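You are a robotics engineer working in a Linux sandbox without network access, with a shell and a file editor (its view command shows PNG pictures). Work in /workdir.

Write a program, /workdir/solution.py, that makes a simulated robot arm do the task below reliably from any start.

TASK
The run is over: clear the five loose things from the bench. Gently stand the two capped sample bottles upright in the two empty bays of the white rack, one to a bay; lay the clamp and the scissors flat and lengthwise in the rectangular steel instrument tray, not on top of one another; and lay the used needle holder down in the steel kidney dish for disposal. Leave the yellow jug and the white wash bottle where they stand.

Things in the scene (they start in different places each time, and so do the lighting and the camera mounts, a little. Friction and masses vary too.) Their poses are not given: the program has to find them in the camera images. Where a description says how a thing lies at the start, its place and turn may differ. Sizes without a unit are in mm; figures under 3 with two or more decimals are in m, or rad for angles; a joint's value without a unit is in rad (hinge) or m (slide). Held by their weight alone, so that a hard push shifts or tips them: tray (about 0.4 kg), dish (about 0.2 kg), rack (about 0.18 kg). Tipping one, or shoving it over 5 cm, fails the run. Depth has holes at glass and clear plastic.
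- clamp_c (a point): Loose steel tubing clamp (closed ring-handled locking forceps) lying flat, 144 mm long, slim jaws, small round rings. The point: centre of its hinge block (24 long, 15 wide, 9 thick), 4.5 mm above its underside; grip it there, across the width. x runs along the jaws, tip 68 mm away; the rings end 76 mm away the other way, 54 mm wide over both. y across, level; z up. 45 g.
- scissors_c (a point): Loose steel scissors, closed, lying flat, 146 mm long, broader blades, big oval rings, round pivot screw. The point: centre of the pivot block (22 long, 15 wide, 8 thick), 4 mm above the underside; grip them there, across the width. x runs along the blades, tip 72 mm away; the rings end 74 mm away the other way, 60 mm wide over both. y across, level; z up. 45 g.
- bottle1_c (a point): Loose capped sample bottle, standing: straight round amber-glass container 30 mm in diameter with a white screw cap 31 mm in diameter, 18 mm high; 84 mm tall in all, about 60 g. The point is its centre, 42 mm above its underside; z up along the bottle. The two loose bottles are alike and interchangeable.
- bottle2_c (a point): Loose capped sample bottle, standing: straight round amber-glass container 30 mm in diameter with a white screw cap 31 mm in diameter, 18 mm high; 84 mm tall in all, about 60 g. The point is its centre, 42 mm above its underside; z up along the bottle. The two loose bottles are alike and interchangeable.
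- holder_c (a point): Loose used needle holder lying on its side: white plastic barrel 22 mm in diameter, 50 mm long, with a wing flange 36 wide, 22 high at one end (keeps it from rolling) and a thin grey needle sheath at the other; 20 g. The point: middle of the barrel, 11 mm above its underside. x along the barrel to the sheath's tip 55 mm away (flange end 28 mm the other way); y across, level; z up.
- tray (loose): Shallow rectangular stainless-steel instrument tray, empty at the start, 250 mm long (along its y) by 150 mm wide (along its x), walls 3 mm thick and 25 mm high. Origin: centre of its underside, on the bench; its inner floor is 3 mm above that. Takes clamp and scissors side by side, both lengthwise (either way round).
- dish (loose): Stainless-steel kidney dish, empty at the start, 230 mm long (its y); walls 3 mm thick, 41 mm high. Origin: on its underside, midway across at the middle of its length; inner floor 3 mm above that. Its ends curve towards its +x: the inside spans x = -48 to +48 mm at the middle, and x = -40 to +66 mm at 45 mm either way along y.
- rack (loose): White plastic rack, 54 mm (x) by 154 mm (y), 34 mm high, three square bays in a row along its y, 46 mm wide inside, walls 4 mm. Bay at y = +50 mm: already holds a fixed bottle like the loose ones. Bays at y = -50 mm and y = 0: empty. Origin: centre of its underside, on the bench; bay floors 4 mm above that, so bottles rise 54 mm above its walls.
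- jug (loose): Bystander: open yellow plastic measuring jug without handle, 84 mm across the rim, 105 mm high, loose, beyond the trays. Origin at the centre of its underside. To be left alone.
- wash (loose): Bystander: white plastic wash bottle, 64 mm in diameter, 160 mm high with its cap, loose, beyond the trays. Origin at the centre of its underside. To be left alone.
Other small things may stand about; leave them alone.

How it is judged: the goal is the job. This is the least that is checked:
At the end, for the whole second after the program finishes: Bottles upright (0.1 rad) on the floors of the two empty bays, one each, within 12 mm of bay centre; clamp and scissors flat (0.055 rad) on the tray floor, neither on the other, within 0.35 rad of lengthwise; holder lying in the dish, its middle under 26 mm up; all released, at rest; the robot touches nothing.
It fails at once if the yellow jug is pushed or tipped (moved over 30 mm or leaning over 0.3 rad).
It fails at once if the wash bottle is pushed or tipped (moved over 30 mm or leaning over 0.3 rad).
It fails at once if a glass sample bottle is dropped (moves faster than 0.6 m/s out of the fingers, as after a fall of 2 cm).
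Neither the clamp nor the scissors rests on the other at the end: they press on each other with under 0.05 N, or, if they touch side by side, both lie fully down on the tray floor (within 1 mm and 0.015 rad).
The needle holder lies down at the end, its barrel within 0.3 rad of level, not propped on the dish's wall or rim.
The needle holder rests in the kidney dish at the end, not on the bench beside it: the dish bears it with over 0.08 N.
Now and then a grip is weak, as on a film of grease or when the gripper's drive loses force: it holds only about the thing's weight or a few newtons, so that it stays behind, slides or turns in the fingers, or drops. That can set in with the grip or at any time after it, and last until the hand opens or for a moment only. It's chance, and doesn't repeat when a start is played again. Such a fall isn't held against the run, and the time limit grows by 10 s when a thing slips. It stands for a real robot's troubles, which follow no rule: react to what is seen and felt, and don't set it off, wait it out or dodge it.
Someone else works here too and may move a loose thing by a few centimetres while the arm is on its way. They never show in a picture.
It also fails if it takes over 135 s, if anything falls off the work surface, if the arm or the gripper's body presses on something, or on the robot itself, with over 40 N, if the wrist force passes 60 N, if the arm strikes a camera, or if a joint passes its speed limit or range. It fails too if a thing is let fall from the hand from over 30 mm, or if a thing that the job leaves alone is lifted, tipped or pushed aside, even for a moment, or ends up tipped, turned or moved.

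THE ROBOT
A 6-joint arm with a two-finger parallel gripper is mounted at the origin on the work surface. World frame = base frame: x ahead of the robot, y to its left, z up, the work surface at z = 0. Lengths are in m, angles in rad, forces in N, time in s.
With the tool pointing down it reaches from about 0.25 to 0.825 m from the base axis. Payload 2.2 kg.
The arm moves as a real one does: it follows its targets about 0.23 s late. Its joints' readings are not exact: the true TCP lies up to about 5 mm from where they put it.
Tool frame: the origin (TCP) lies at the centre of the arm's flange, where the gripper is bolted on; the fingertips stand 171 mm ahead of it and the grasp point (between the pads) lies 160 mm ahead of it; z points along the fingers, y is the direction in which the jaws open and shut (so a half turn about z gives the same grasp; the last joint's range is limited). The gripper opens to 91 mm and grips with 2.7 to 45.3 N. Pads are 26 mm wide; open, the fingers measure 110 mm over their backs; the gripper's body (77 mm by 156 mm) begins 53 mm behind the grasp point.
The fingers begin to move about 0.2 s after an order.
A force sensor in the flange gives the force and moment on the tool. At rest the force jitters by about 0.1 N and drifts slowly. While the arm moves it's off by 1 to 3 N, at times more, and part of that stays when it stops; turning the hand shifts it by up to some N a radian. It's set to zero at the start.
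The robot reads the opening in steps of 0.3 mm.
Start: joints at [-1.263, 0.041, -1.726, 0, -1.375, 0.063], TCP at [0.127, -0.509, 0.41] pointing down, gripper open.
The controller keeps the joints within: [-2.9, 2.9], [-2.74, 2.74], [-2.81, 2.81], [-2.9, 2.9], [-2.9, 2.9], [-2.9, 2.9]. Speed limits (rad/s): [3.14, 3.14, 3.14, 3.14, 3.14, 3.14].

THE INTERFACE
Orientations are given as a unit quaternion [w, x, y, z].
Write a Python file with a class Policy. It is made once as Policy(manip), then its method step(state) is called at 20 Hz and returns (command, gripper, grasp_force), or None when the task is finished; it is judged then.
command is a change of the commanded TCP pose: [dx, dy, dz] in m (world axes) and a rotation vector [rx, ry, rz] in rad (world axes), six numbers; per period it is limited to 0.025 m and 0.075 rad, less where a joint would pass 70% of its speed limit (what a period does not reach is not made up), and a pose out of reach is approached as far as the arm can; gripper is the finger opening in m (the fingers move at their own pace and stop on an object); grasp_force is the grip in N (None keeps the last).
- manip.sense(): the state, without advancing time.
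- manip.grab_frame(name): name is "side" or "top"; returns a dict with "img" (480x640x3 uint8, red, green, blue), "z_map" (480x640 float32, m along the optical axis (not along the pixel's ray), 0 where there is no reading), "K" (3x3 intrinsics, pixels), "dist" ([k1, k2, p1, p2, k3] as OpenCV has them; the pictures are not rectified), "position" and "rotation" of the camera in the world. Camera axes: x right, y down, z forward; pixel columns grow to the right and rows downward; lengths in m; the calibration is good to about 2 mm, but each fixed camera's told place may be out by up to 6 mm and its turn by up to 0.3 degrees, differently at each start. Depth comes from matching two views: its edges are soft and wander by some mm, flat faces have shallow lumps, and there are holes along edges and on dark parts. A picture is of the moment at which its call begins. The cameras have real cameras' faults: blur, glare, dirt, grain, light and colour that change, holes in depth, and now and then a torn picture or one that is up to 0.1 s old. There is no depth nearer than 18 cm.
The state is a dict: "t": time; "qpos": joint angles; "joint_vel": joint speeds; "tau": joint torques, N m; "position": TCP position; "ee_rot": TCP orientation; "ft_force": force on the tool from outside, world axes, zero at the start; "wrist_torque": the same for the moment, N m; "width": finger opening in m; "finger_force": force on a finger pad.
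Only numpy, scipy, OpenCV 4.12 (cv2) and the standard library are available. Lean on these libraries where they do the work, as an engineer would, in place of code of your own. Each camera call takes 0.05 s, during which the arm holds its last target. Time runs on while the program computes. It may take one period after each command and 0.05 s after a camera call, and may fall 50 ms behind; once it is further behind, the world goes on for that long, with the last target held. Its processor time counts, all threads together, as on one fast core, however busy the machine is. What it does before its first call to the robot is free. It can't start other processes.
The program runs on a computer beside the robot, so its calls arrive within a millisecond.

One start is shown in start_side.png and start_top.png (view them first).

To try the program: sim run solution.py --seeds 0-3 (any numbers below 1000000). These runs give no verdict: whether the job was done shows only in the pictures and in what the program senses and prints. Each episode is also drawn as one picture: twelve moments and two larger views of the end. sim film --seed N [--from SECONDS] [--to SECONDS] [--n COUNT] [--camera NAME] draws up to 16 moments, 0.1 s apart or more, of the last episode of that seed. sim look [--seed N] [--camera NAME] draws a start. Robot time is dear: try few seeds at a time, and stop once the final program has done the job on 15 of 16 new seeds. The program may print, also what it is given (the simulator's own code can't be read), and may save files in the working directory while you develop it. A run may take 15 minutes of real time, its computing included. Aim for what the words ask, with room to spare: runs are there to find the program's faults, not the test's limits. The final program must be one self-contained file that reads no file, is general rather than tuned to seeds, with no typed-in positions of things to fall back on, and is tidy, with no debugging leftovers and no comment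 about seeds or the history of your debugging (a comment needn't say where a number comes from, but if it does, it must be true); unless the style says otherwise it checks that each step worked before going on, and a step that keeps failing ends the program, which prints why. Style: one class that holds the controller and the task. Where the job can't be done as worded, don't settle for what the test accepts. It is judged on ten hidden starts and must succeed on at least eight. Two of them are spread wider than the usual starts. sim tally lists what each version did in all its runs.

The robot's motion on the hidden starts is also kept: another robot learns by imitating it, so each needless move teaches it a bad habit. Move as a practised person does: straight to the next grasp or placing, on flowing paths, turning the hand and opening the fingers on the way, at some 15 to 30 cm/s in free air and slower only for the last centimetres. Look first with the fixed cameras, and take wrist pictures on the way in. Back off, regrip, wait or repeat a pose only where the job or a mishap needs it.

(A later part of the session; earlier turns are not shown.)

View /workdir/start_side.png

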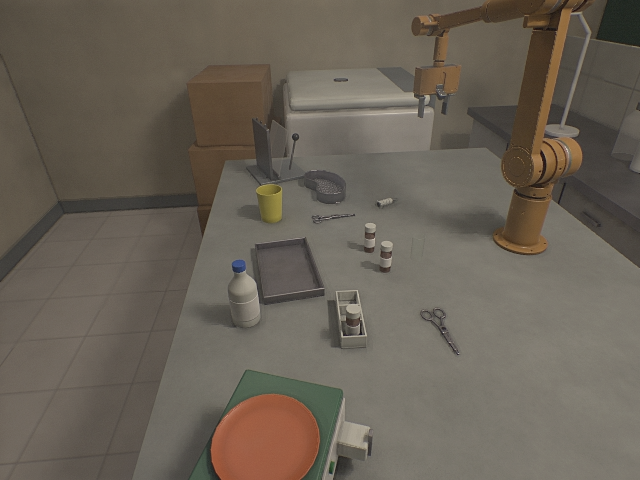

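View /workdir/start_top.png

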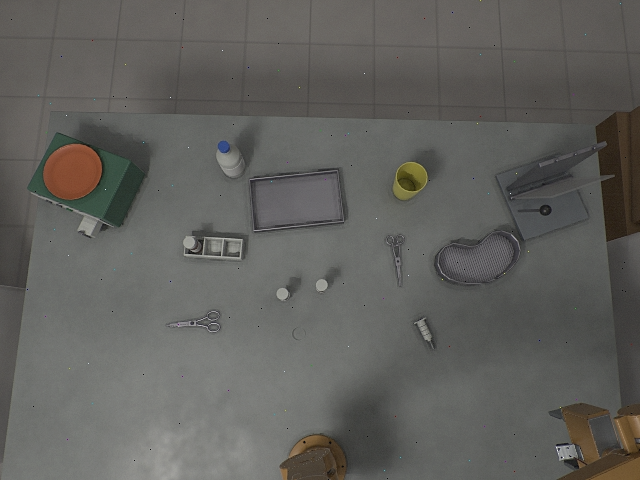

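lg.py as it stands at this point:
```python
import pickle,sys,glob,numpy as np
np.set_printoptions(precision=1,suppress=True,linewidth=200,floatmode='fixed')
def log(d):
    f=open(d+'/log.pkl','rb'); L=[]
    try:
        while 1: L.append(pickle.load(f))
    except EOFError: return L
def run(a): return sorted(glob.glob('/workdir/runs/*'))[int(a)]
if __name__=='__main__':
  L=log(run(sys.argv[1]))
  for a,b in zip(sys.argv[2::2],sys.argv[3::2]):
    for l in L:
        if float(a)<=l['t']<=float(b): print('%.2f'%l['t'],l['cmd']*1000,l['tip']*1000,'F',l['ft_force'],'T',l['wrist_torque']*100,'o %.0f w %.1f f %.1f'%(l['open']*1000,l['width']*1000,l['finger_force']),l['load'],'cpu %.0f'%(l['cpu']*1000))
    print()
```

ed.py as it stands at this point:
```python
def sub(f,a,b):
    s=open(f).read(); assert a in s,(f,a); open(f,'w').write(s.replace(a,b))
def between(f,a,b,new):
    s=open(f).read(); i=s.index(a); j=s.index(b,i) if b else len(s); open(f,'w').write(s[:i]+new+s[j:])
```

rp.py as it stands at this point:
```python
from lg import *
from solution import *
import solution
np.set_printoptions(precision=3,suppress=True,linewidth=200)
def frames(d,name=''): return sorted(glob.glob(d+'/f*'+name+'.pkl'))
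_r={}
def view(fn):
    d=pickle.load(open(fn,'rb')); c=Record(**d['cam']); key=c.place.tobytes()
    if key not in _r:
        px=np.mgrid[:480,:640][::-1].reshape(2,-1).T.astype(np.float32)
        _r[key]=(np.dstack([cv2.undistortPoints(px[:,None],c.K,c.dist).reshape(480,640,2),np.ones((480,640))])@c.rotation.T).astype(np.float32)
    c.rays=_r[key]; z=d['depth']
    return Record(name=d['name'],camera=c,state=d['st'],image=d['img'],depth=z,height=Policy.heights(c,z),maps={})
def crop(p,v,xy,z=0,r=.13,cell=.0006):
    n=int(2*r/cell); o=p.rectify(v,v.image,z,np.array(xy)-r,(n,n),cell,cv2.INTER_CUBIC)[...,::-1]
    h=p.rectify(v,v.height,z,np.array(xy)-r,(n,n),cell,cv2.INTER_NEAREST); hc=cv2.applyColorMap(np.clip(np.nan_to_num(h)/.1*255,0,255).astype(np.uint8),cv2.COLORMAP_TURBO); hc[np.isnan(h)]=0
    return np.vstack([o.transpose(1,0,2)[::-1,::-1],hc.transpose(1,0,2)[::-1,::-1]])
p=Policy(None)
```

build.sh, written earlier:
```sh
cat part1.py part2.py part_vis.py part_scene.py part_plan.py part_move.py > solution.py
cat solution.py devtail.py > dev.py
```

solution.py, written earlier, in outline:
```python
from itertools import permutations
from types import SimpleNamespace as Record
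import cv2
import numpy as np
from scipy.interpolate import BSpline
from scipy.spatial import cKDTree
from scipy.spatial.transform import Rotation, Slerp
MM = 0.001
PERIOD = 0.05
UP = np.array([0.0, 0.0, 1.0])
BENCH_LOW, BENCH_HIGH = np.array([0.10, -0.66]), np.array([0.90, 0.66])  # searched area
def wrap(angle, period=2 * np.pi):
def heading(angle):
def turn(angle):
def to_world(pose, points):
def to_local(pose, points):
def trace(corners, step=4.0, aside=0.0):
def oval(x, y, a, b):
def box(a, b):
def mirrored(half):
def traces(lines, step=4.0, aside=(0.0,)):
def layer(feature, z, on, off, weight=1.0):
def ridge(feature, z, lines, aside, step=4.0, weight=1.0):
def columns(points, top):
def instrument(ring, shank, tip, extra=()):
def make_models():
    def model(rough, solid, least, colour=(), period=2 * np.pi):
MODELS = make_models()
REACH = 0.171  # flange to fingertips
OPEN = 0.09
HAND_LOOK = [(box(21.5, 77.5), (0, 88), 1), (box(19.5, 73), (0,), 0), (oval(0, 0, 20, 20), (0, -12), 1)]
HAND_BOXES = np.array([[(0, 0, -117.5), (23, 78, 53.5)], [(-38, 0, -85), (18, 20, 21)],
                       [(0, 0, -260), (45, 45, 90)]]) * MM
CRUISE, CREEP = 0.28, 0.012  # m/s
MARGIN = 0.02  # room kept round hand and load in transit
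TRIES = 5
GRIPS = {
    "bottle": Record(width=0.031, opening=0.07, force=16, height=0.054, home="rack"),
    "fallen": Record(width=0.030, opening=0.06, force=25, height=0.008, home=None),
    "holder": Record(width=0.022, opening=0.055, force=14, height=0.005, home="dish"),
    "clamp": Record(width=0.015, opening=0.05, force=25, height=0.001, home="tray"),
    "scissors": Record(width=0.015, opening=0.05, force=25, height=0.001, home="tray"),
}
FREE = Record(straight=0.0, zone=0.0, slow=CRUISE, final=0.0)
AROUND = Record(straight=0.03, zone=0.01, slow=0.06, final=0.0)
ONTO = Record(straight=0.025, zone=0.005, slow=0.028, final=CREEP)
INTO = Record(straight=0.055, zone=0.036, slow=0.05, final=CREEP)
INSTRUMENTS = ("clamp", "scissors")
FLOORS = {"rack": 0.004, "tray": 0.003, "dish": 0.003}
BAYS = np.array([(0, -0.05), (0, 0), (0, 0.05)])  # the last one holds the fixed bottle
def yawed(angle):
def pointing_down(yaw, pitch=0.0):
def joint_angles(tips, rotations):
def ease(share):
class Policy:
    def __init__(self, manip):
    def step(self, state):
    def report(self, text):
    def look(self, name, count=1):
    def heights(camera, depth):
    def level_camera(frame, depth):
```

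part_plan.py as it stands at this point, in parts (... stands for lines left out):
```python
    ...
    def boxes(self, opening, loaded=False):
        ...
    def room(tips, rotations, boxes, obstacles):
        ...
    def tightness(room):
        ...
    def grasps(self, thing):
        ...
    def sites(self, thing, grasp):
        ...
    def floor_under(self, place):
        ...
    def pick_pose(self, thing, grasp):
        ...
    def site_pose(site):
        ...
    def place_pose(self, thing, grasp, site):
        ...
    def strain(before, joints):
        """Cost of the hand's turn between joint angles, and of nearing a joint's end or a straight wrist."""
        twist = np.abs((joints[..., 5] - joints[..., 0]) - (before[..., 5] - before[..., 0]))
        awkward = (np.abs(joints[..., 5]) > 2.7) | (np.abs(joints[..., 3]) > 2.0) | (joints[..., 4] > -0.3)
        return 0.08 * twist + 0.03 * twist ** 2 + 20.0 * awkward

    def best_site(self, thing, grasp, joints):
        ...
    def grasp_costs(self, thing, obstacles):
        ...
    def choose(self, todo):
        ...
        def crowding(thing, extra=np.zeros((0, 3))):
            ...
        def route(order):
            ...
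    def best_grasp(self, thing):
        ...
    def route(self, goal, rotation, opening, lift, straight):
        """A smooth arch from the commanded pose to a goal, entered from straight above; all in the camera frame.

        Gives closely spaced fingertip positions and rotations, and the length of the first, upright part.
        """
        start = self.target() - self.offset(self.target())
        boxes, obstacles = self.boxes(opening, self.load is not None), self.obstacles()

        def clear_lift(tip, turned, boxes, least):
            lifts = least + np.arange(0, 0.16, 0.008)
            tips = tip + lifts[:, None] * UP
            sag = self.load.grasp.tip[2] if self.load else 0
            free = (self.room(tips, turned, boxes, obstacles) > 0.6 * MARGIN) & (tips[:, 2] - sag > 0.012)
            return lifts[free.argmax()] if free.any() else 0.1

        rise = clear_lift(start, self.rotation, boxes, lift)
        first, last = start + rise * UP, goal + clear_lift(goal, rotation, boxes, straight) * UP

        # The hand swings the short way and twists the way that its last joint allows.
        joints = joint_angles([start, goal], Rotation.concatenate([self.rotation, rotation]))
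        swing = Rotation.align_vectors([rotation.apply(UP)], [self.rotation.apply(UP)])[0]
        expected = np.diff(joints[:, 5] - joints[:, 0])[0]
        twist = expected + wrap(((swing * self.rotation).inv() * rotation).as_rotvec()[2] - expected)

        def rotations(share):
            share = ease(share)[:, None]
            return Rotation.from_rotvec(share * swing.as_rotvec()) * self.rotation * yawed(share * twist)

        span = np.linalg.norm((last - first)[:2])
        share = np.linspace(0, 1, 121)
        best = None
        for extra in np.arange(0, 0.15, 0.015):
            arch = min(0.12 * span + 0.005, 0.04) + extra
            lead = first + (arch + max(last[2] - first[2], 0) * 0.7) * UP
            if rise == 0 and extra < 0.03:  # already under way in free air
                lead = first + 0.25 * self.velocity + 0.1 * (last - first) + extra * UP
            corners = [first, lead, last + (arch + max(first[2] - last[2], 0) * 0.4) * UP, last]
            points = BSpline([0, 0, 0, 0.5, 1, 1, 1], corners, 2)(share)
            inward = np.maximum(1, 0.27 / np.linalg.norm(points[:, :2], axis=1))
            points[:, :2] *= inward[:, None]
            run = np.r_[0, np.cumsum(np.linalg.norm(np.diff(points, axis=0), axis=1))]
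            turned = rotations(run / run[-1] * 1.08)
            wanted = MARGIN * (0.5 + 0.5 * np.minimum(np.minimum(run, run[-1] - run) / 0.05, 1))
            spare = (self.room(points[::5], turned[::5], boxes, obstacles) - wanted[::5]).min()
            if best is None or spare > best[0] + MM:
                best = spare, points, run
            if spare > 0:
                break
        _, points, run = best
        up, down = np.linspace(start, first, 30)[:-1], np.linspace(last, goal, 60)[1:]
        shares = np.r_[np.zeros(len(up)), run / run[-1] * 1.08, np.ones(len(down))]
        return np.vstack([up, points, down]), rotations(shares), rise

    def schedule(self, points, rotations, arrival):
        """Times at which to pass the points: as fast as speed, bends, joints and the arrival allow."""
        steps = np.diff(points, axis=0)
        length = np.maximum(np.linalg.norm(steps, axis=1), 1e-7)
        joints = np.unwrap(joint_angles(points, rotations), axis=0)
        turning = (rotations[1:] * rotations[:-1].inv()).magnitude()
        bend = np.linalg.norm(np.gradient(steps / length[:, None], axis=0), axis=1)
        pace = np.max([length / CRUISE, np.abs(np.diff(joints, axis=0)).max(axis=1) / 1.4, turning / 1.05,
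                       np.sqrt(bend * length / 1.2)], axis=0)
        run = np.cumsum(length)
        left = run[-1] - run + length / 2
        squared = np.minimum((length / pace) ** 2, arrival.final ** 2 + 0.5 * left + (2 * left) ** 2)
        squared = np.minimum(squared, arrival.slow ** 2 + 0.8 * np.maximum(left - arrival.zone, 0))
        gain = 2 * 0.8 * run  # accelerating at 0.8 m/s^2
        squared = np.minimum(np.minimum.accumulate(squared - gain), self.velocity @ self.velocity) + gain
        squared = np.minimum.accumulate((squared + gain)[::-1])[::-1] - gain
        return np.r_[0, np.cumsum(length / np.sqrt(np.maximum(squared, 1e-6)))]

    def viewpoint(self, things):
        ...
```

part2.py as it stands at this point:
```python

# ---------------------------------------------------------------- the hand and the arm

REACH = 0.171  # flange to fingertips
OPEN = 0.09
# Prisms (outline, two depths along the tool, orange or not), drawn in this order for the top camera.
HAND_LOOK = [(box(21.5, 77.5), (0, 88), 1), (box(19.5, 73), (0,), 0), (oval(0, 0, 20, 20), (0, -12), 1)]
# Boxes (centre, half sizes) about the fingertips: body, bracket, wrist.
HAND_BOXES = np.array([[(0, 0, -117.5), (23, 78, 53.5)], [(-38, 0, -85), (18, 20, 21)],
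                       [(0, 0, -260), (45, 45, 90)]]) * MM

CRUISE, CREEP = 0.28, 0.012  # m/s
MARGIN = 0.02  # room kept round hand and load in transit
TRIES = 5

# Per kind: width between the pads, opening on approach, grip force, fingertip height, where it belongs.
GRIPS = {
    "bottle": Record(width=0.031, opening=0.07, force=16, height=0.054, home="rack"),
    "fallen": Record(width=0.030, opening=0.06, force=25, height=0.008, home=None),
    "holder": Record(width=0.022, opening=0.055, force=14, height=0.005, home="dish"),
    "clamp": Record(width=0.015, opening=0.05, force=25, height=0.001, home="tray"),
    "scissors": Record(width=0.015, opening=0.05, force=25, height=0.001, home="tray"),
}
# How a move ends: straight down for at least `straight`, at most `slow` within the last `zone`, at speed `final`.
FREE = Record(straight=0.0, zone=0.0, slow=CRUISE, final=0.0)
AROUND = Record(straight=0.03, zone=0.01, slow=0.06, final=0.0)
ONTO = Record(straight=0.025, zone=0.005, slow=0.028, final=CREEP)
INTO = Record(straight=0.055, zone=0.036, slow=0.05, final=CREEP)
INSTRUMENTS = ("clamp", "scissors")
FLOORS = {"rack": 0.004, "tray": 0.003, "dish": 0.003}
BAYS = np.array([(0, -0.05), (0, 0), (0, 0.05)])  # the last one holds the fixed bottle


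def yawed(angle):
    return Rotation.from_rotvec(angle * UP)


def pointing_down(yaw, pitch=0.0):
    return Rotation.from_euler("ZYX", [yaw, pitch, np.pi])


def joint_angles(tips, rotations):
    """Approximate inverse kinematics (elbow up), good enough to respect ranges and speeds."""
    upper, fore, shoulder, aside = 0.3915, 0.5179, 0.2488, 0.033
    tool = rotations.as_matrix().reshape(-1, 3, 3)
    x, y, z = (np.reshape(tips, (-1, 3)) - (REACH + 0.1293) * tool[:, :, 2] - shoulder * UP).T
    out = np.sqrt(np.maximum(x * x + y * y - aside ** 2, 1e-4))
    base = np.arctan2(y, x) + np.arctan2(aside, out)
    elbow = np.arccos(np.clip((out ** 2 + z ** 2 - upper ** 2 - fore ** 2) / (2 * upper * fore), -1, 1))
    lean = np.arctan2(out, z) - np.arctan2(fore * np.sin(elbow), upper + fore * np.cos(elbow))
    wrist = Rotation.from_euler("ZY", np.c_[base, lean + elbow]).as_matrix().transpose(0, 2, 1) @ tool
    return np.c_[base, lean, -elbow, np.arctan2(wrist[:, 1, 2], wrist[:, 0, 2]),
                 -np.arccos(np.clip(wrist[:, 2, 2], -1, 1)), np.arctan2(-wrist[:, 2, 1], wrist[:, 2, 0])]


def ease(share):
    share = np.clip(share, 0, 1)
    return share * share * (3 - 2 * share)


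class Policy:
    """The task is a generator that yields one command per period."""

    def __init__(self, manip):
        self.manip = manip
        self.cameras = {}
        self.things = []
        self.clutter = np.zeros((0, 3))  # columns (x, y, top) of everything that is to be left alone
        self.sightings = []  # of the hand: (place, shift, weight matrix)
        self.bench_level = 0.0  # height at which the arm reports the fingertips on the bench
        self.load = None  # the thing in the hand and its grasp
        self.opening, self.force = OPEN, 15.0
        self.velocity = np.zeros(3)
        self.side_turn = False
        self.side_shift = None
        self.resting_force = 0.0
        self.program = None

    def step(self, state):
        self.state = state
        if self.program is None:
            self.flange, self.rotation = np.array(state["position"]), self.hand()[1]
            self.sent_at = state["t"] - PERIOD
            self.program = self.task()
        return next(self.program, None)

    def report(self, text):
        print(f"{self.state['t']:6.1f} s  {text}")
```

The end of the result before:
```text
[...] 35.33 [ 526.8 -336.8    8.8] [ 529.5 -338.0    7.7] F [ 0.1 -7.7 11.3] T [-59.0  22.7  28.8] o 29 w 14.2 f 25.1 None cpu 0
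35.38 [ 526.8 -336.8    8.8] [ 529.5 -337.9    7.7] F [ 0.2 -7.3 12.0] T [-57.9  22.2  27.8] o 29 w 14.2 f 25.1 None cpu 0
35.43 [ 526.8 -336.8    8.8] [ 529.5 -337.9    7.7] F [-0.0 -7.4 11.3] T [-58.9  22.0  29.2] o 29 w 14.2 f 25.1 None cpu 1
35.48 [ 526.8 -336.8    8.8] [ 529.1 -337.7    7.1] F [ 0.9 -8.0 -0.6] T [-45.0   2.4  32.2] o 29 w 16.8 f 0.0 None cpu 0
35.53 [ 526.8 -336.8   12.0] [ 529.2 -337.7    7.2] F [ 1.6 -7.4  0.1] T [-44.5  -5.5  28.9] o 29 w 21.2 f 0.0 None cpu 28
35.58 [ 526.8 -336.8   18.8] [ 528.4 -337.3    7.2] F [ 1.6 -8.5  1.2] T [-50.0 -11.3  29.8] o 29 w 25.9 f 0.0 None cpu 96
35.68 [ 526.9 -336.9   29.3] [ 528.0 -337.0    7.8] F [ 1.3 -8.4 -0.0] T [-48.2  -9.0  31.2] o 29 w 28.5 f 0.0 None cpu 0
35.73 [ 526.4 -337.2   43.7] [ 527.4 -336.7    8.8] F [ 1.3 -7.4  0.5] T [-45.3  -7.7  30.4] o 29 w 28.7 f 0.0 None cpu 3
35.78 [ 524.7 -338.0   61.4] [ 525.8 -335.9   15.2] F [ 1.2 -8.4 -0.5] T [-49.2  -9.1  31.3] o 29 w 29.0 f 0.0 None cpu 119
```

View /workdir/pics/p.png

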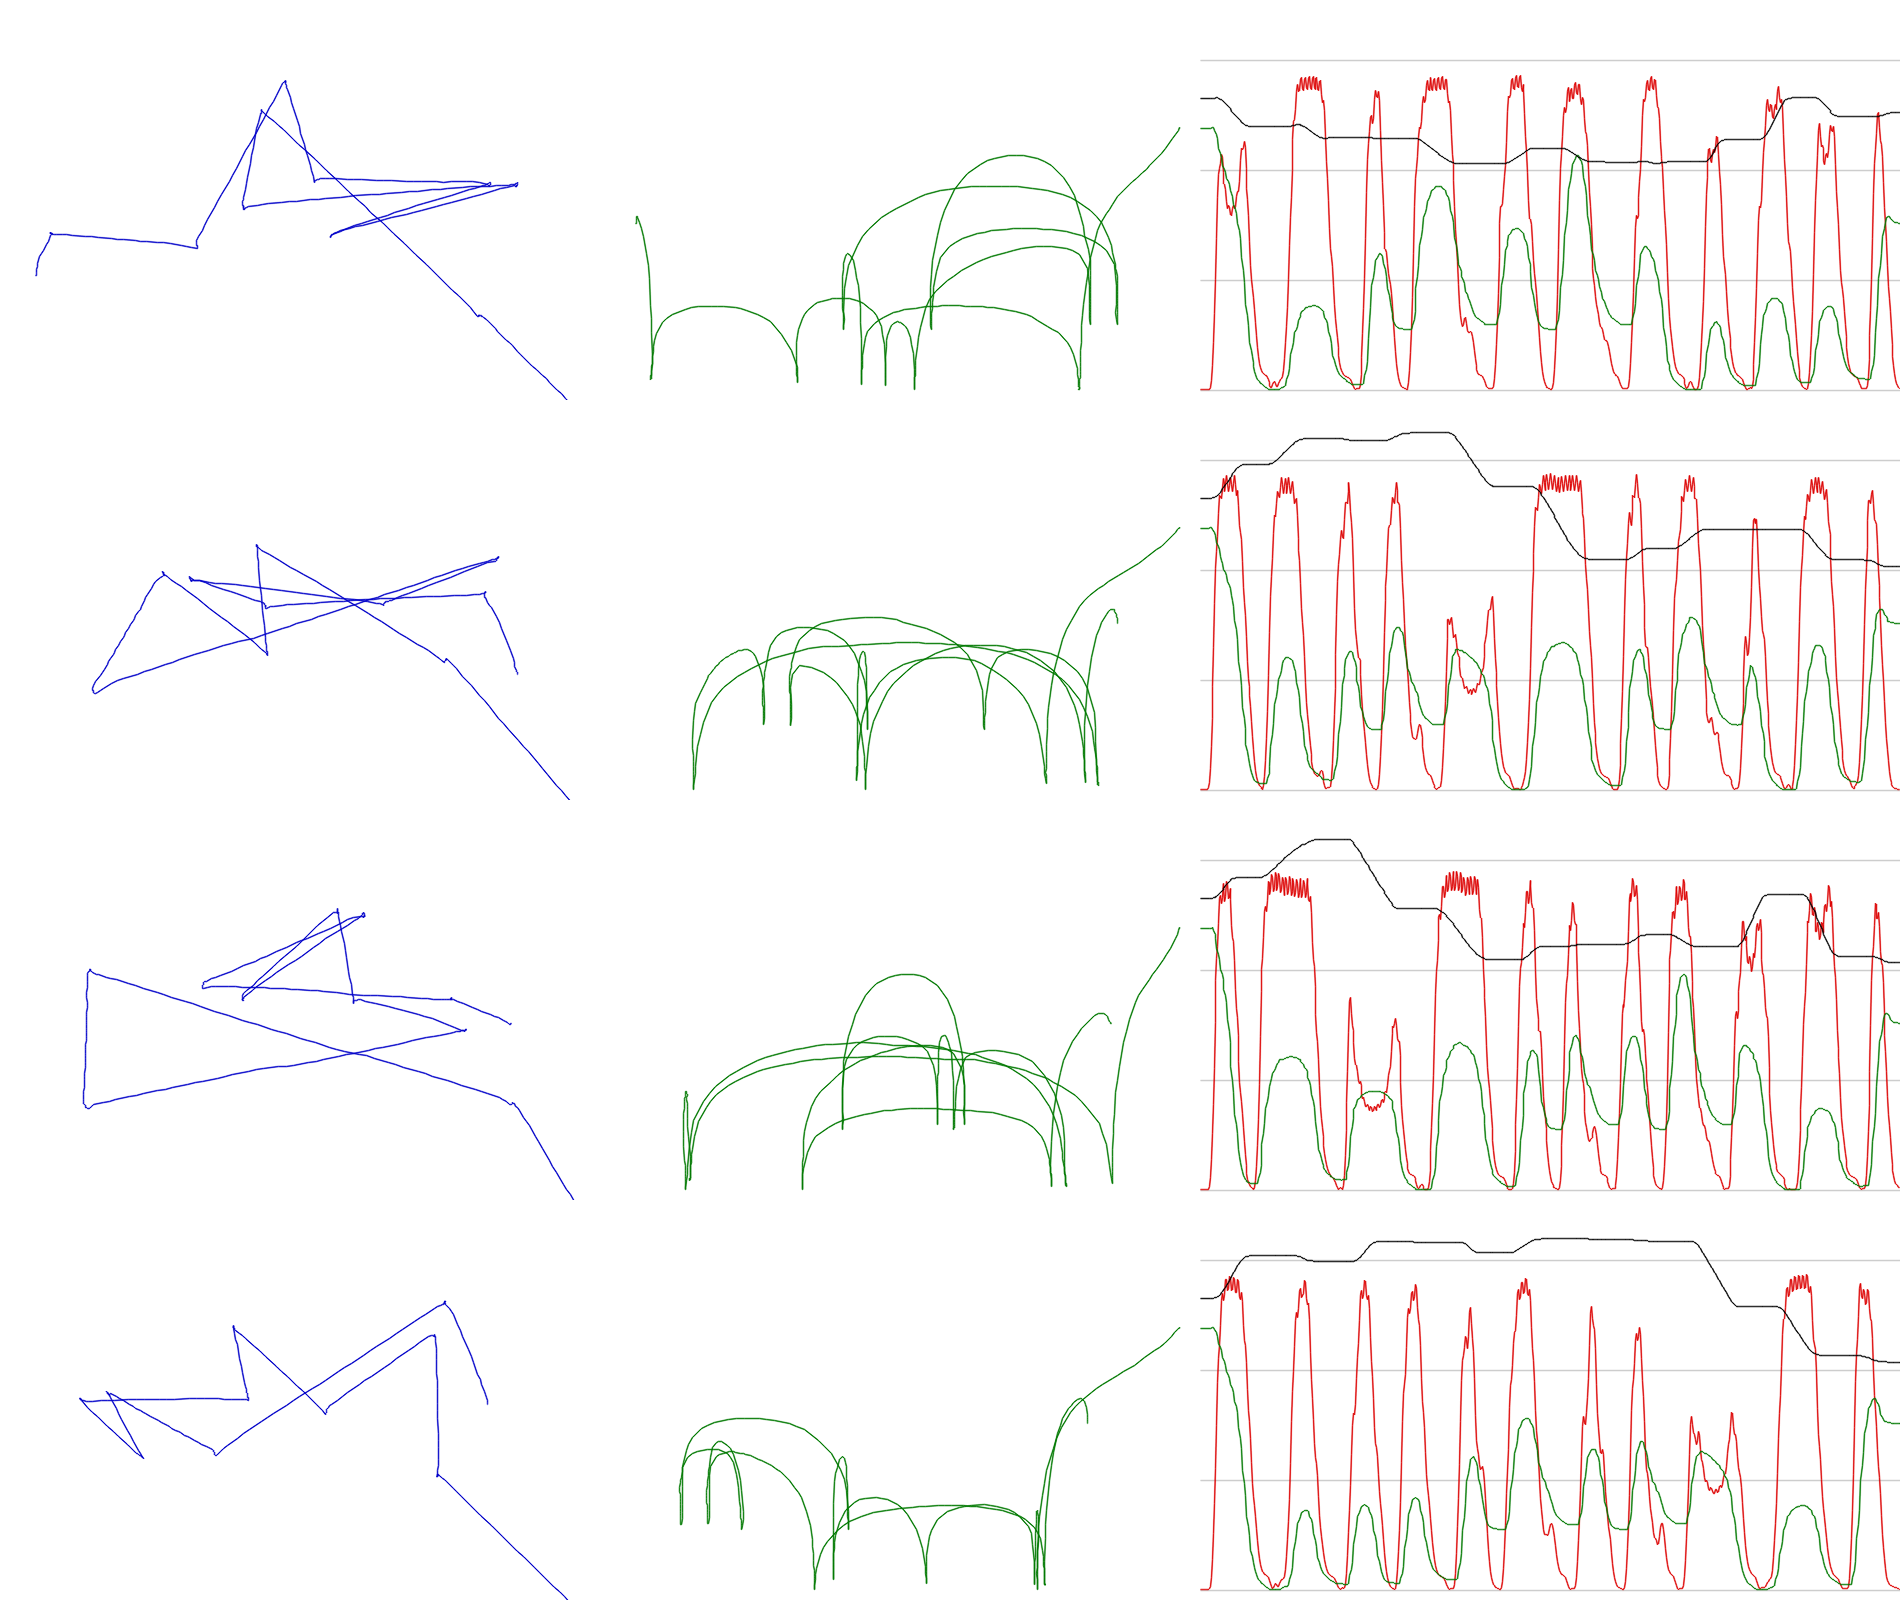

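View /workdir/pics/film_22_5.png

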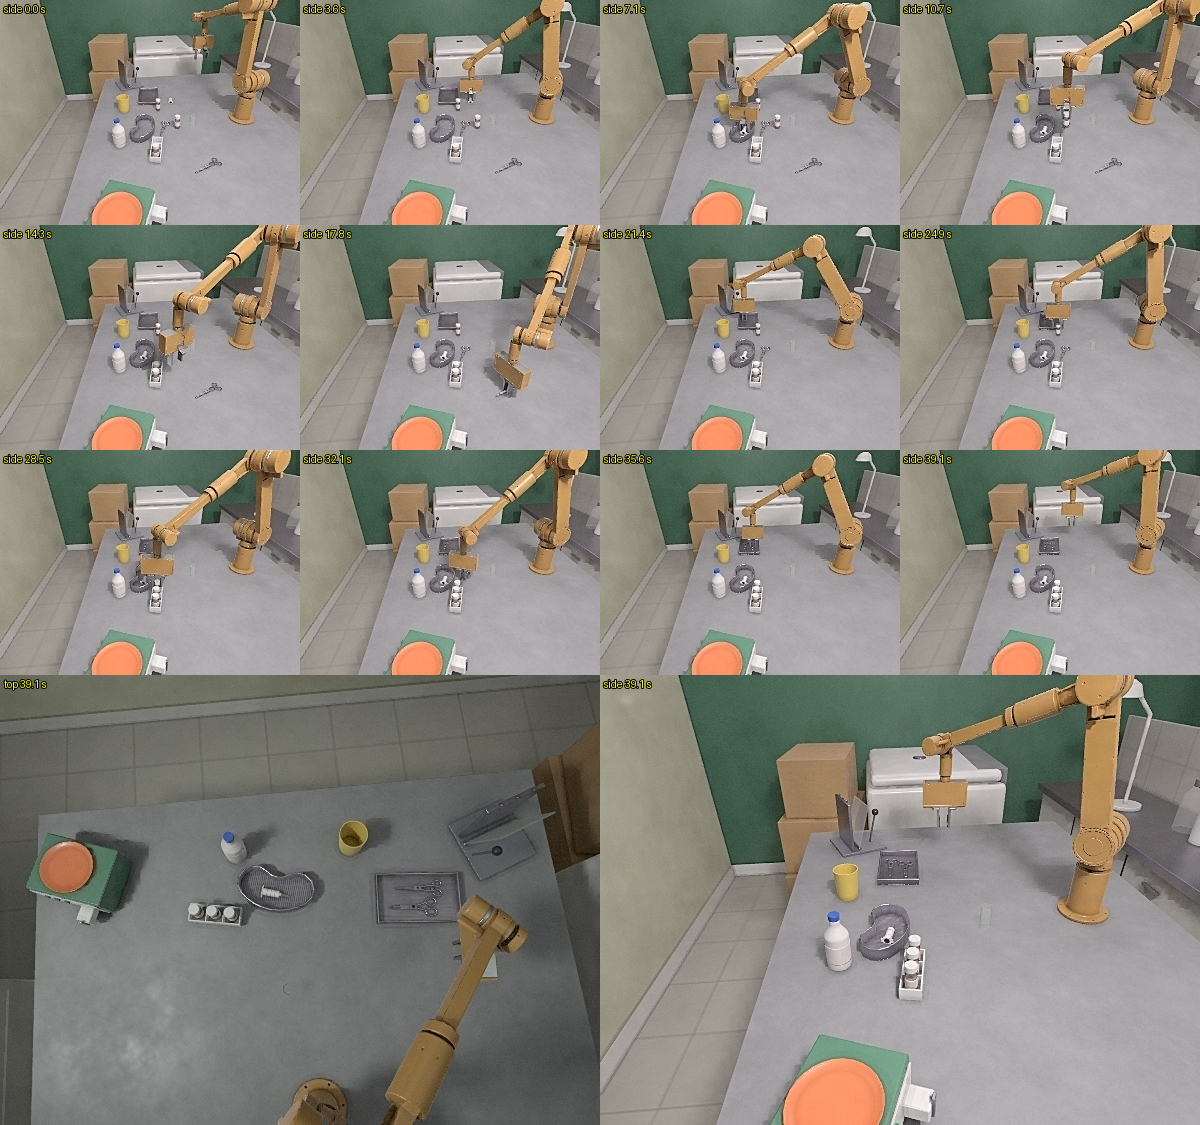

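```bash
cd /workdir; python3 lg.py -3 31.9 34.6 | cut -c1-130 | awk 'NR%3==0'; python3 - <<'E'
from ed import *
f='part_plan.py'
between(f,"        share = np.linspace(0, 1, 121)","            inward =",'''        shapes = [(extra, corner) for extra in np.arange(0, 0.12, 0.015) for corner in (0.3, 0.07)]
        best = None
        for extra, corner in sorted(shapes, key=lambda shape: shape[0] - 0.1 * shape[1]):
            arch = min(0.12 * span + 0.005, 0.04) + extra
            lead = first + (arch + max(last[2] - first[2], 0) * 0.7) * UP
            if rise == 0 and extra < 0.03:  # already under way in free air
                lead = first + 0.25 * self.velocity + 0.1 * (last - first) + extra * UP
            tail = last + (arch + max(first[2] - last[2], 0) * 0.4) * UP
            cut = (tail - lead) * min(0.499, corner / max(span, MM))
            corners = [first, lead, lead + cut, (lead + tail) / 2, tail - cut, tail, last]
            points = BSpline([0, 0, 0, 2, 2, 3, 3, 5, 5, 5], corners, 2)(np.linspace(0, 5, 151))
''')
sub(f,'''            spare = (self.room(points[::5], turned[::5], boxes, obstacles) - wanted[::5]).min()
''','''            probes = np.searchsorted(run, np.linspace(0, run[-1], int(run[-1] / 0.02) + 3)[1:-1])
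            spare = (self.room(points[probes], turned[probes], boxes, obstacles) - wanted[probes]).min()
''')
sub(f,"        return 0.08 * twist + 0.03 * twist ** 2 + 20.0 * awkward","        return 0.08 * twist + 0.03 * twist ** 2 + 0.02 * joints[..., 5] ** 2 + 20.0 * awkward")
sub(f,'''        bend = np.linalg.norm(np.gradient(steps / length[:, None], axis=0), axis=1)
''','''        bend = np.linalg.norm(np.gradient(steps / length[:, None], axis=0), axis=1) * (length > 0.1 * MM)
''')
between('part2.py',"def ease(","class Policy",'''def ease(share):
    """From 0 to 1 at a steady rate, with a soft start and finish."""
    share = np.clip(share, 0, 1)
    return (share - (np.maximum(0.2 - share, 0) ** 2 - np.maximum(share - 0.8, 0) ** 2) * -2.5 - 0.1) / 0.8


''')
sub('part2.py',"(share - (np.maximum(0.2 - share, 0) ** 2 - np.maximum(share - 0.8, 0) ** 2) * -2.5 - 0.1)","(share - 0.1 + 2.5 * (np.maximum(0.2 - share, 0) ** 2 - np.maximum(share - 0.8, 0) ** 2))")
E
cat > droptail.py <<'E'

_Dev = Policy
class Policy(_Dev):
    """dev only: lets each kind go once in mid-carry"""
    done=set(); t0=None; till=0
    def step(s, st):
        r=super().step(st)
        if r is None: return r
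        k=s.load and s.load.thing.kind
        if not k: s.t0=None
        elif s.t0 is None: s.t0=st['t']
        if k in DROP and k not in s.done and st['t']-s.t0>DROP[k]: s.done.add(k); s.till=st['t']+.2; s.report('TEST DROP '+k)
        return (r[0],st['width']+.02,r[2]) if st['t']<s.till else r
DROP={'bottle':.7,'clamp':.9,'holder':.8}
E
echo 'cat dev.py droptail.py > drop.py' >> build.sh; sh build.sh; python3 -c "
from solution import *; print(ease(np.linspace(0,1,11)))"; time sim run drop.py --seeds 1
```

```text
32.03 [503.3  62.6   6.5] [502.5  62.7   0.3] F [-3.4 -7.1  6.4] T [-22.9  85.8  32.0] o 0 w 14.8 f 25.9 scissors cpu 110
32.23 [504.1  62.6  38.1] [502.4  62.6   1.8] F [ 1.2 -6.6 -1.2] T [-42.3  -3.5  29.1] o 0 w 14.8 f 25.0 scissors cpu 1
32.43 [505.9  37.8  85.6] [498.6  61.7  20.6] F [ 0.6 -6.3 -1.1] T [-42.6   2.6  30.4] o 0 w 14.8 f 25.0 scissors cpu 3
32.63 [508.8 -10.0 113.4] [502.4  48.5  61.9] F [ 0.7 -7.6 -0.2] T [-37.9  -5.0  28.8] o 0 w 14.8 f 25.0 scissors cpu 3
32.83 [511.8 -64.2 126.2] [505.7  11.8  96.7] F [ 3.0 -7.7 -1.2] T [-45.1  -8.6  32.1] o 0 w 15.0 f 5.3 scissors cpu 2
33.03 [ 514.9 -119.8  130.9] [508.8 -37.9 116.5] F [ 0.1 -7.3 -1.0] T [-45.9  -6.4  31.4] o 0 w 14.2 f 25.0 scissors cpu 0
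33.23 [ 518.0 -175.7  130.5] [512.7 -91.9 129.0] F [ 0.7 -6.1  0.2] T [-44.7  -6.1  29.6] o 0 w 14.2 f 25.0 scissors cpu 1
33.43 [ 521.1 -231.3  124.6] [ 515.7 -147.2  131.7] F [-0.2 -9.2  1.6] T [-44.4  -5.8  30.3] o 0 w 14.2 f 25.0 scissors cpu 1
33.63 [ 524.0 -284.7  108.6] [ 518.8 -202.5  128.9] F [ 1.7 -8.0  0.2] T [-46.6  -4.0  29.8] o 0 w 14.2 f 25.0 scissors cpu 0
33.83 [ 526.2 -325.0   75.7] [ 520.0 -256.0  118.1] F [ 1.2 -9.1 -0.2] T [-45.0  -7.8  28.9] o 0 w 14.2 f 25.0 scissors cpu 0
34.03 [ 526.9 -336.5   40.8] [ 522.6 -302.4   93.3] F [ 0.9 -9.1  1.9] T [-51.7  -6.6  31.4] o 0 w 14.2 f 25.0 scissors cpu 2
34.23 [ 526.9 -336.8   19.1] [ 523.3 -326.7   59.4] F [ 0.7 -7.6  0.3] T [-48.0  -5.6  30.7] o 0 w 14.2 f 25.0 scissors cpu 2
34.43 [ 526.8 -336.8   10.9] [ 525.7 -334.1   31.8] F [ 0.3 -7.9 -1.2] T [-46.5  -5.9  29.7] o 0 w 14.2 f 25.0 scissors cpu 2
34.58 [ 526.8 -336.8    8.3] [ 527.1 -335.8   20.1] F [ 1.9 -7.7 -0.7] T [-46.7  -9.3  32.0] o 0 w 14.2 f 25.0 scissors cpu 3
[1.73472348e-17 3.12500000e-02 1.25000000e-01 2.50000000e-01
 3.75000000e-01 5.00000000e-01 6.25000000e-01 7.50000000e-01
 8.75000000e-01 9.68750000e-01 1.00000000e+00]
seed 1: ran (69.28 s, 0.28 s of it while the program computed)
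  peaks (forces smoothed over 0.04 s; joint_speed as a share of its limit): {'wrist_N': 16.21, 'joint_speed': 0.48}
  printed:
       3.5 s  grip bottle [ 0.401 -0.254  0.   ] z 54.9  w 30.3 f 16.0 tip [ 0.  -0.5 54.9]
       4.3 s  TEST DROP bottle
       5.1 s  the bottle slipped out
      10.3 s  feel True z=0.3 lowest -8.0 level 0.0 off [-0.6 -3.9  0. ]
      10.9 s  grip scissors [ 0.503 -0.036  6.117] z 1.0  w 14.8 f 25.0 tip [0.9 0.  0.7]
      14.0 s  feel True z=4.3 lowest -8.3 level 0.3 off [ 0.9 -4.9  0.3]
      16.9 s  grip holder [0.402 0.189 4.667] z 6.3  w 21.8 f 14.1 tip [1.1 0.  6. ]
      17.3 s  the holder slipped out
      21.6 s  grip holder [0.399 0.187 4.606] z 6.3  w 21.8 f 13.8 tip [1.2 0.  6. ]
      22.4 s  TEST DROP holder
      23.1 s  the holder slipped out
      28.2 s  feel True z=0.6 lowest -8.0 level 0.3 off [-0.4 -2.5  0.3]
      28.8 s  grip clamp [ 0.423 -0.326  3.301] z 0.4  w 14.8 f 25.4 tip [ 1.1 -0.  -0.2]
      29.8 s  TEST DROP clamp
      30.5 s  the clamp slipped out
      34.6 s  grip holder [4.510e-01 2.000e-03 4.851e+00] z 6.6  w 21.8 f 13.8 tip [1.6 0.  6. ]
      37.5 s  feel True z=10.2 lowest -3.0 level 0.6 off [-0.5 -2.9  0.6]
      40.7 s  feel True z=0.3 lowest -8.0 level 0.6 off [-0.7 -3.1  0.6]
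      41.4 s  grip clamp [ 0.474 -0.136  2.583] z 1.2  w 14.8 f 25.0 tip [ 1.3 -0.   0.9]
      44.7 s  feel True z=4.3 lowest -8.1 level 0.3 off [ 0.7 -4.9  0.3]
      47.5 s  grip bottle [0.447 0.364 0.   ] z 55.3  w 30.3 f 16.0 tip [ 0.  -0.5 55. ]
      51.7 s  feel True z=59.7 lowest 47.0 level 0.3 off [ 0.7 -3.5  0.3]
      55.3 s  grip fallen [ 0.6   -0.172  0.148] z 9.4  w 29.8 f 24.4 tip [12.3 -0.   9.1]
      59.0 s  feel True z=52.9 lowest 42.3 level 0.3 off [-0.5 -3.2  0.3]
      62.2 s  grip bottle [ 0.517 -0.174  1.28 ] z 55.3  w 30.3 f 16.0 tip [ 0.1  0.  55. ]
      65.5 s  feel True z=59.8 lowest 47.0 level 0.3 off [ 0.7 -3.4  0.3]
      68.0 s  all five things are put away
    /workdir/runs/1799219550188399189
        bottle [-0.5  0. ] 1.26
        bottle [ -0.5 -49. ] -0.02
        holder [ 0.8 15.3] -1.56
        scissors [29.8 -1. ] -1.56
        clamp [-28.   -0.4] 1.58
seed 1 drawn, picture: /workdir/pics/film_23_1.png
1 run

real	9m34.329s
user	0m0.063s
sys	0m0.012s
```

View /workdir/pics/film_23_1.png

```bash
cd /workdir; cat > d7.py <<'E'
from rp import *
d=run(-1); fs=frames(d,'top'); T=np.array([float(f.split('/f')[-1][:6]) for f in fs]); ims=[]
for t in (7.5,25,33,49,52):
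    v=view(fs[np.abs(T-t).argmin()]); print(t,[(f.pose,round(float(f.score),2)) for f in p.candidates(v,'fallen',count=10)[:3]])
    f=p.fit(v,'fallen',np.array([.6,-.172,.148])); g=p.fit(v,'fallen',np.array([.6,-.172,.148+np.pi])); print(f,g)
    ims.append(crop(p,v,(.6,-.172),.02,.08,.0004))
cv2.imwrite('pics/p.png',np.hstack(ims))
E
python3 d7.py; python3 lg.py -1 16.8 17.5 | cut -c1-130; sim film --seed 1 --from 54 --to 60 --n 12
```

View /workdir/pics/p.png

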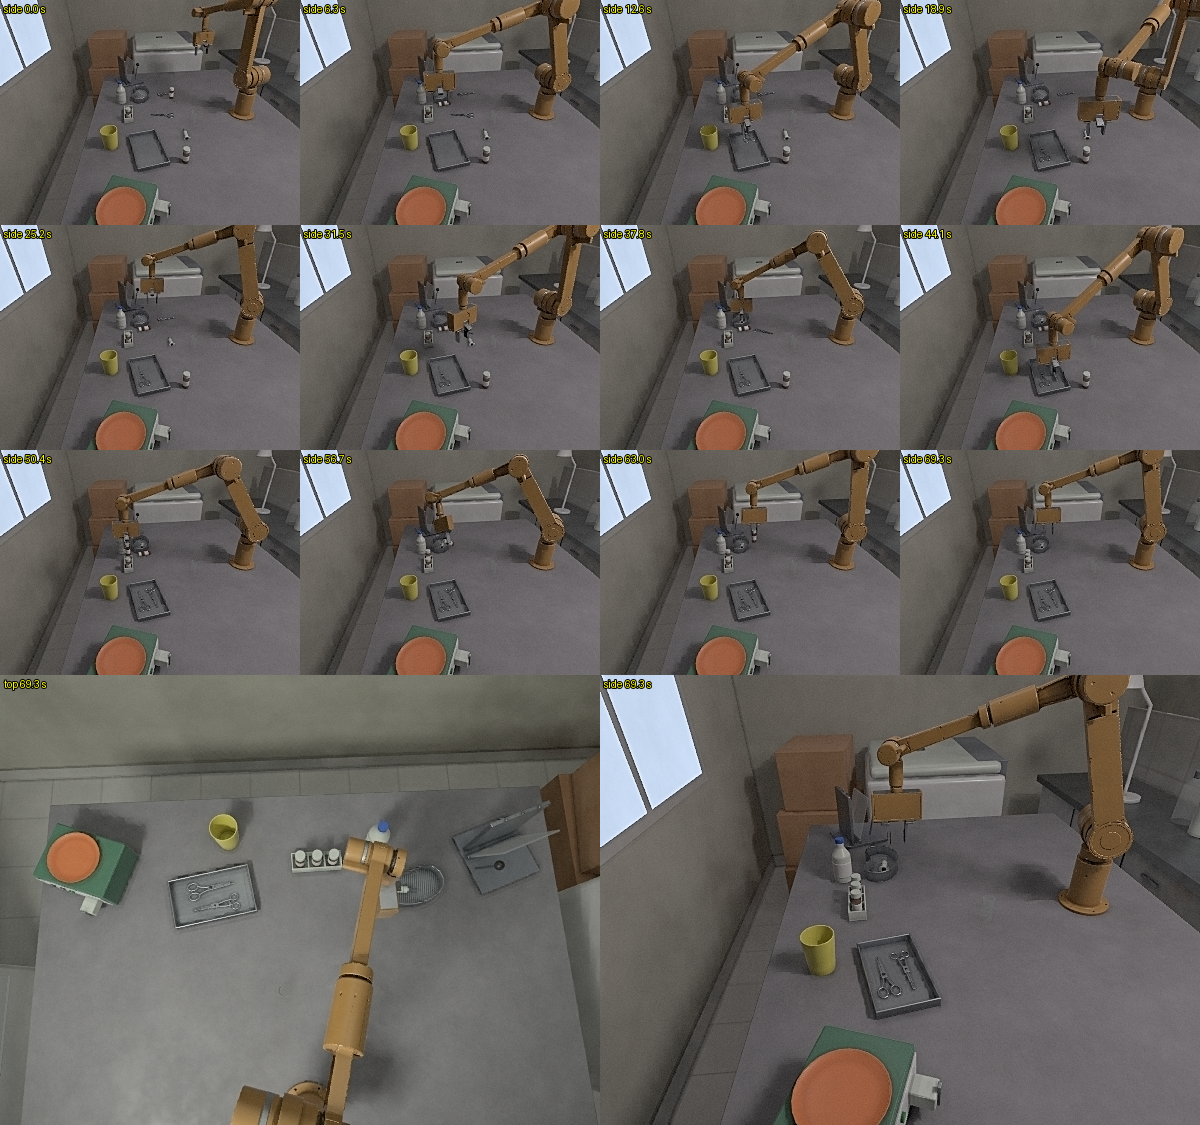

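```text
7.5 [(array([ 0.600, -0.171,  0.131]), 1.0), (array([ 0.619, -0.170,  3.334]), 0.98), (array([ 0.670, -0.404,  4.006]), 0.67)]
namespace(kind='fallen', pose=array([ 0.600, -0.170,  0.131]), score=np.float64(0.9996859693811058), seen=np.float64(1.0000000000000002), before=np.float64(0.999369757967594)) namespace(kind='fallen', pose=array([ 0.609, -0.170,  3.228]), score=np.float64(0.8802599454887248), seen=np.float64(1.0000000000000002), before=np.float64(0.6372973927643423))
25 [(array([ 0.600, -0.173,  0.227]), 1.0), (array([ 0.620, -0.169,  3.377]), 0.98), (array([ 0.693, -0.011,  4.573]), 0.65)]
namespace(kind='fallen', pose=array([ 0.600, -0.172,  0.209]), score=np.float64(1.0000000000000009), seen=np.float64(1.0000000000000002), before=np.float64(0.9980920328722374)) namespace(kind='fallen', pose=array([ 0.609, -0.169,  3.368]), score=np.float64(0.8771034335774006), seen=np.float64(1.0000000000000002), before=np.float64(0.6659412318316501))
33 [(array([ 0.600, -0.173,  0.096]), 1.0), (array([ 0.620, -0.171,  3.255]), 0.98), (array([ 0.692, -0.015,  4.712]), 0.69)]
namespace(kind='fallen', pose=array([ 0.601, -0.172,  0.069]), score=np.float64(0.9980024342542091), seen=np.float64(1.0000000000000002), before=np.float64(0.9900938884649443)) namespace(kind='fallen', pose=array([ 0.609, -0.170,  3.211]), score=np.float64(0.8155856318449306), seen=np.float64(1.0000000000000002), before=np.float64(0.5711476846338043))
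49 [(array([ 0.600, -0.172,  0.175]), 1.0), (array([ 0.619, -0.170,  3.377]), 0.98), (array([ 0.692, -0.090,  4.747]), 0.68)]
namespace(kind='fallen', pose=array([ 0.600, -0.173,  0.192]), score=np.float64(1.0000000000000004), seen=np.float64(1.0000000000000002), before=np.float64(0.999363368465787)) namespace(kind='fallen', pose=array([ 0.609, -0.170,  3.281]), score=np.float64(0.8568276874539628), seen=np.float64(1.0000000000000002), before=np.float64(0.62384519012024))
52 [(array([ 0.599, -0.174,  0.157]), 1.0), (array([ 0.619, -0.170,  3.369]), 0.94), (array([ 0.602, -0.282,  2.539]), 0.68)]
namespace(kind='fallen', pose=array([ 0.599, -0.173,  0.139]), score=np.float64(0.9998805918347788), seen=np.float64(1.0000000000000002), before=np.float64(0.9991831945263463)) namespace(kind='fallen', pose=array([ 0.609, -0.171,  3.316]), score=np.float64(0.86589079408088), seen=np.float64(1.0000000000000002), before=np.float64(0.6380706532289843))
16.82 [402.3 183.3   5.3] [402.5 182.8   6.4] F [-2.1 -0.8  0.5] T [-1.3  2.2 -2.4] o 0 w 26.4 f 0.0 None cpu 1
16.88 [402.3 183.3   8.6] [402.5 182.8   6.3] F [-2.1 -0.7  0.8] T [-0.3  3.5 -3.3] o 0 w 21.8 f 14.1 holder cpu 20
16.93 [402.3 183.3  15.3] [402.5 182.8   6.3] F [-2.0 -0.5  0.9] T [-1.4  1.3 -2.9] o 0 w 21.8 f 14.0 holder cpu 77
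17.02 [402.2 183.3  25.8] [402.5 182.8   6.3] F [-2.2 -0.5  1.0] T [-1.9  2.1 -3.0] o 0 w 21.8 f 14.0 holder cpu 1
17.07 [403.7 179.6  38.1] [402.5 182.8   6.3] F [-1.8 -0.8 -0.1] T [-1.2  1.3 -1.1] o 0 w 21.8 f 7.8 holder cpu 3
17.12 [407.7 170.4  49.6] [400.3 181.6  10.6] F [-1.6  0.3 -0.4] T [ 1.0 -2.3 -3.1] o 0 w 22.0 f 1.4 holder cpu 100
17.23 [413.7 156.3  59.5] [399.0 180.8  15.7] F [-1.4  0.0 -1.2] T [-0.4 -0.4 -1.3] o 0 w 17.9 f 0.5 holder cpu 0
17.27 [415.6 153.9  64.4] [398.2 179.7  21.4] F [-2.4 -0.8 -1.0] T [ 1.7  6.4 -2.4] o 55 w 7.8 f 0.0 None cpu 27
17.32 [418.6 151.1  72.7] [401.8 172.5  36.1] F [-2.4 -0.3 -2.3] T [ 6.9  5.7 -3.3] o 55 w 2.6 f 0.0 None cpu 88
17.43 [422.3 150.2  84.7] [404.9 167.8  43.6] F [-2.2 -1.2 -1.0] T [-1.8  0.9 -1.7] o 55 w 0.5 f 0.0 None cpu 0
17.48 [425.4 154.1  97.5] [407.7 163.4  50.2] F [-1.0 -0.9 -0.4] T [-1.4  1.0 -2.6] o 55 w 0.5 f 0.0 None cpu 0

picture: /workdir/pics/part_0_1.png
```

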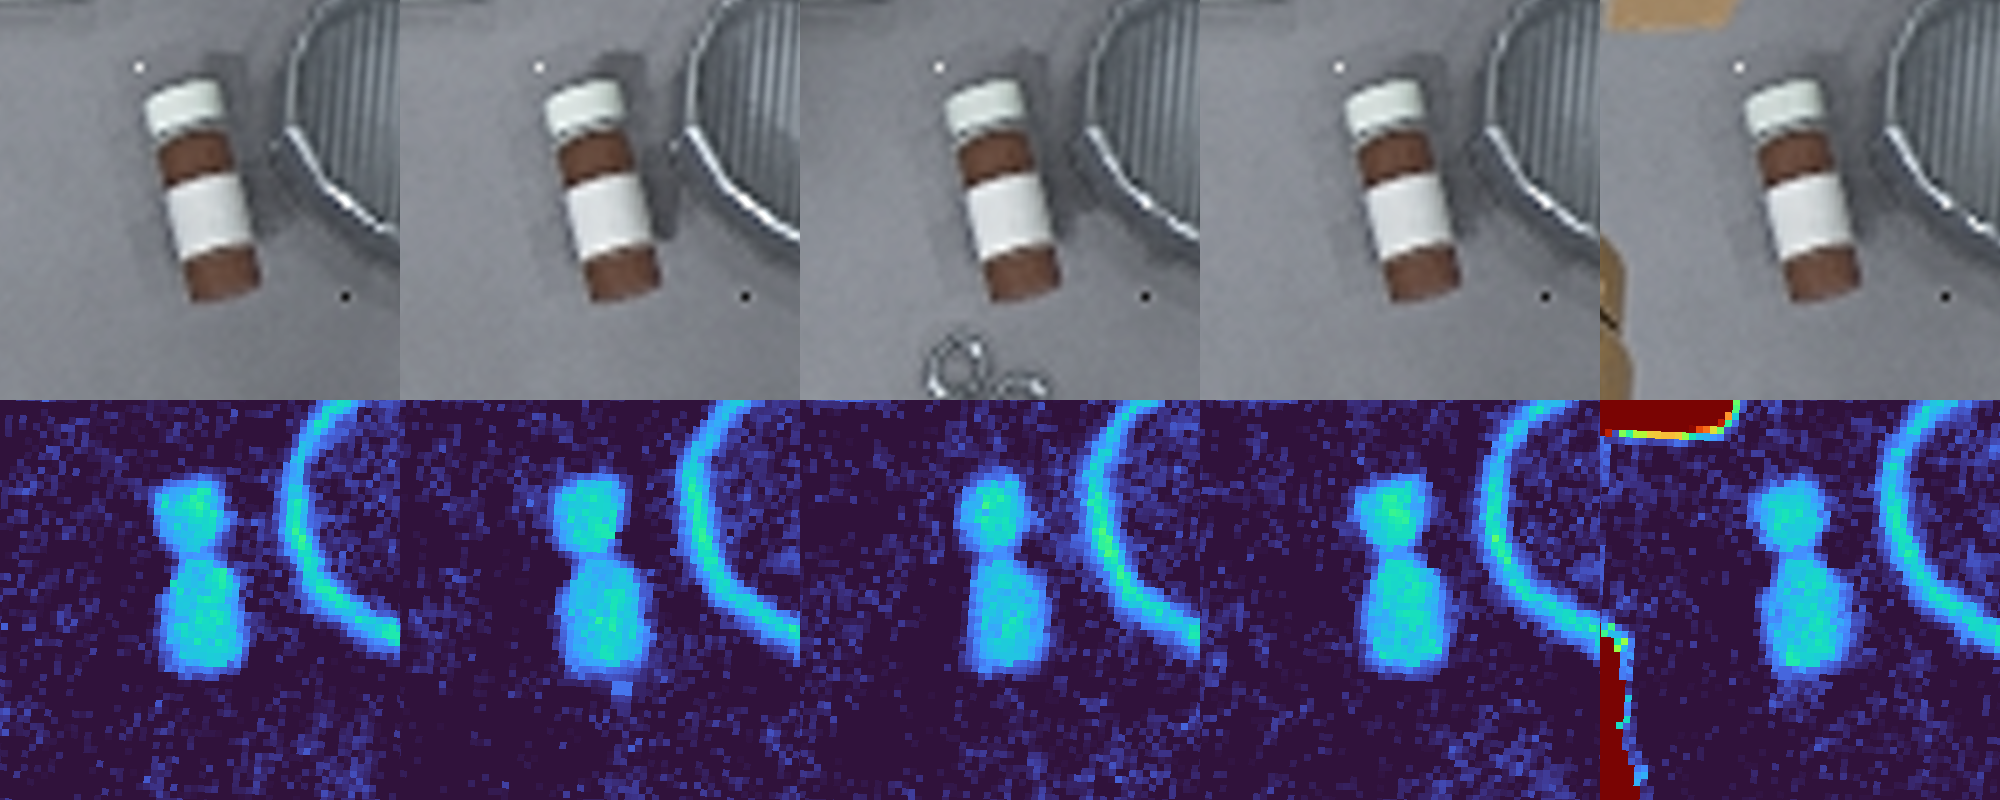

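```bash
cd /workdir; cat > rt.py <<'E'
from lg import *
import os
for d in sorted(glob.glob('runs/*'))[int(sys.argv[1]):]:
    fs=sorted(glob.glob(d+'/f*.pkl')); m=np.array([os.path.getmtime(f) for f in fs]); t=np.array([float(f.split('/f')[-1][:6]) for f in fs])
    if len(fs)<5: continue
    top=np.array(['top' in f for f in fs]); A=np.c_[top[1:],~top[1:],np.diff(t)]
    print(d,len(fs),top.sum(),'robot %.0f real %.0f'%(t[-1],m[-1]-m[0]),['%.2f'%x for x in np.linalg.lstsq(A,np.diff(m),rcond=None)[0]])
E
python3 rt.py 0; du -sh runs; uptime
```

View /workdir/pics/part_0_1.png

```text
runs/1799217858536382903 204 166 robot 54 real 338 ['1.25', '0.85', '1.88']
runs/1799218388163047894 131 105 robot 37 real 240 ['0.55', '1.03', '4.21']
runs/1799218388276468134 147 119 robot 40 real 260 ['1.02', '1.11', '2.74']
runs/1799219032539325579 128 108 robot 36 real 358 ['1.80', '1.90', '3.53']
runs/1799219032545292374 137 115 robot 38 real 382 ['1.77', '1.63', '3.82']
runs/1799219032665521160 144 124 robot 39 real 382 ['1.47', '1.89', '4.18']
runs/1799219032746190761 119 100 robot 34 real 348 ['1.60', '1.74', '4.55']
runs/1799219550188399189 264 228 robot 68 real 560 ['1.17', '1.12', '3.73']
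2.6G	runs
 07:22:33 up  1:04,  0 users,  load average: 1.11, 1.27, 1.52
```

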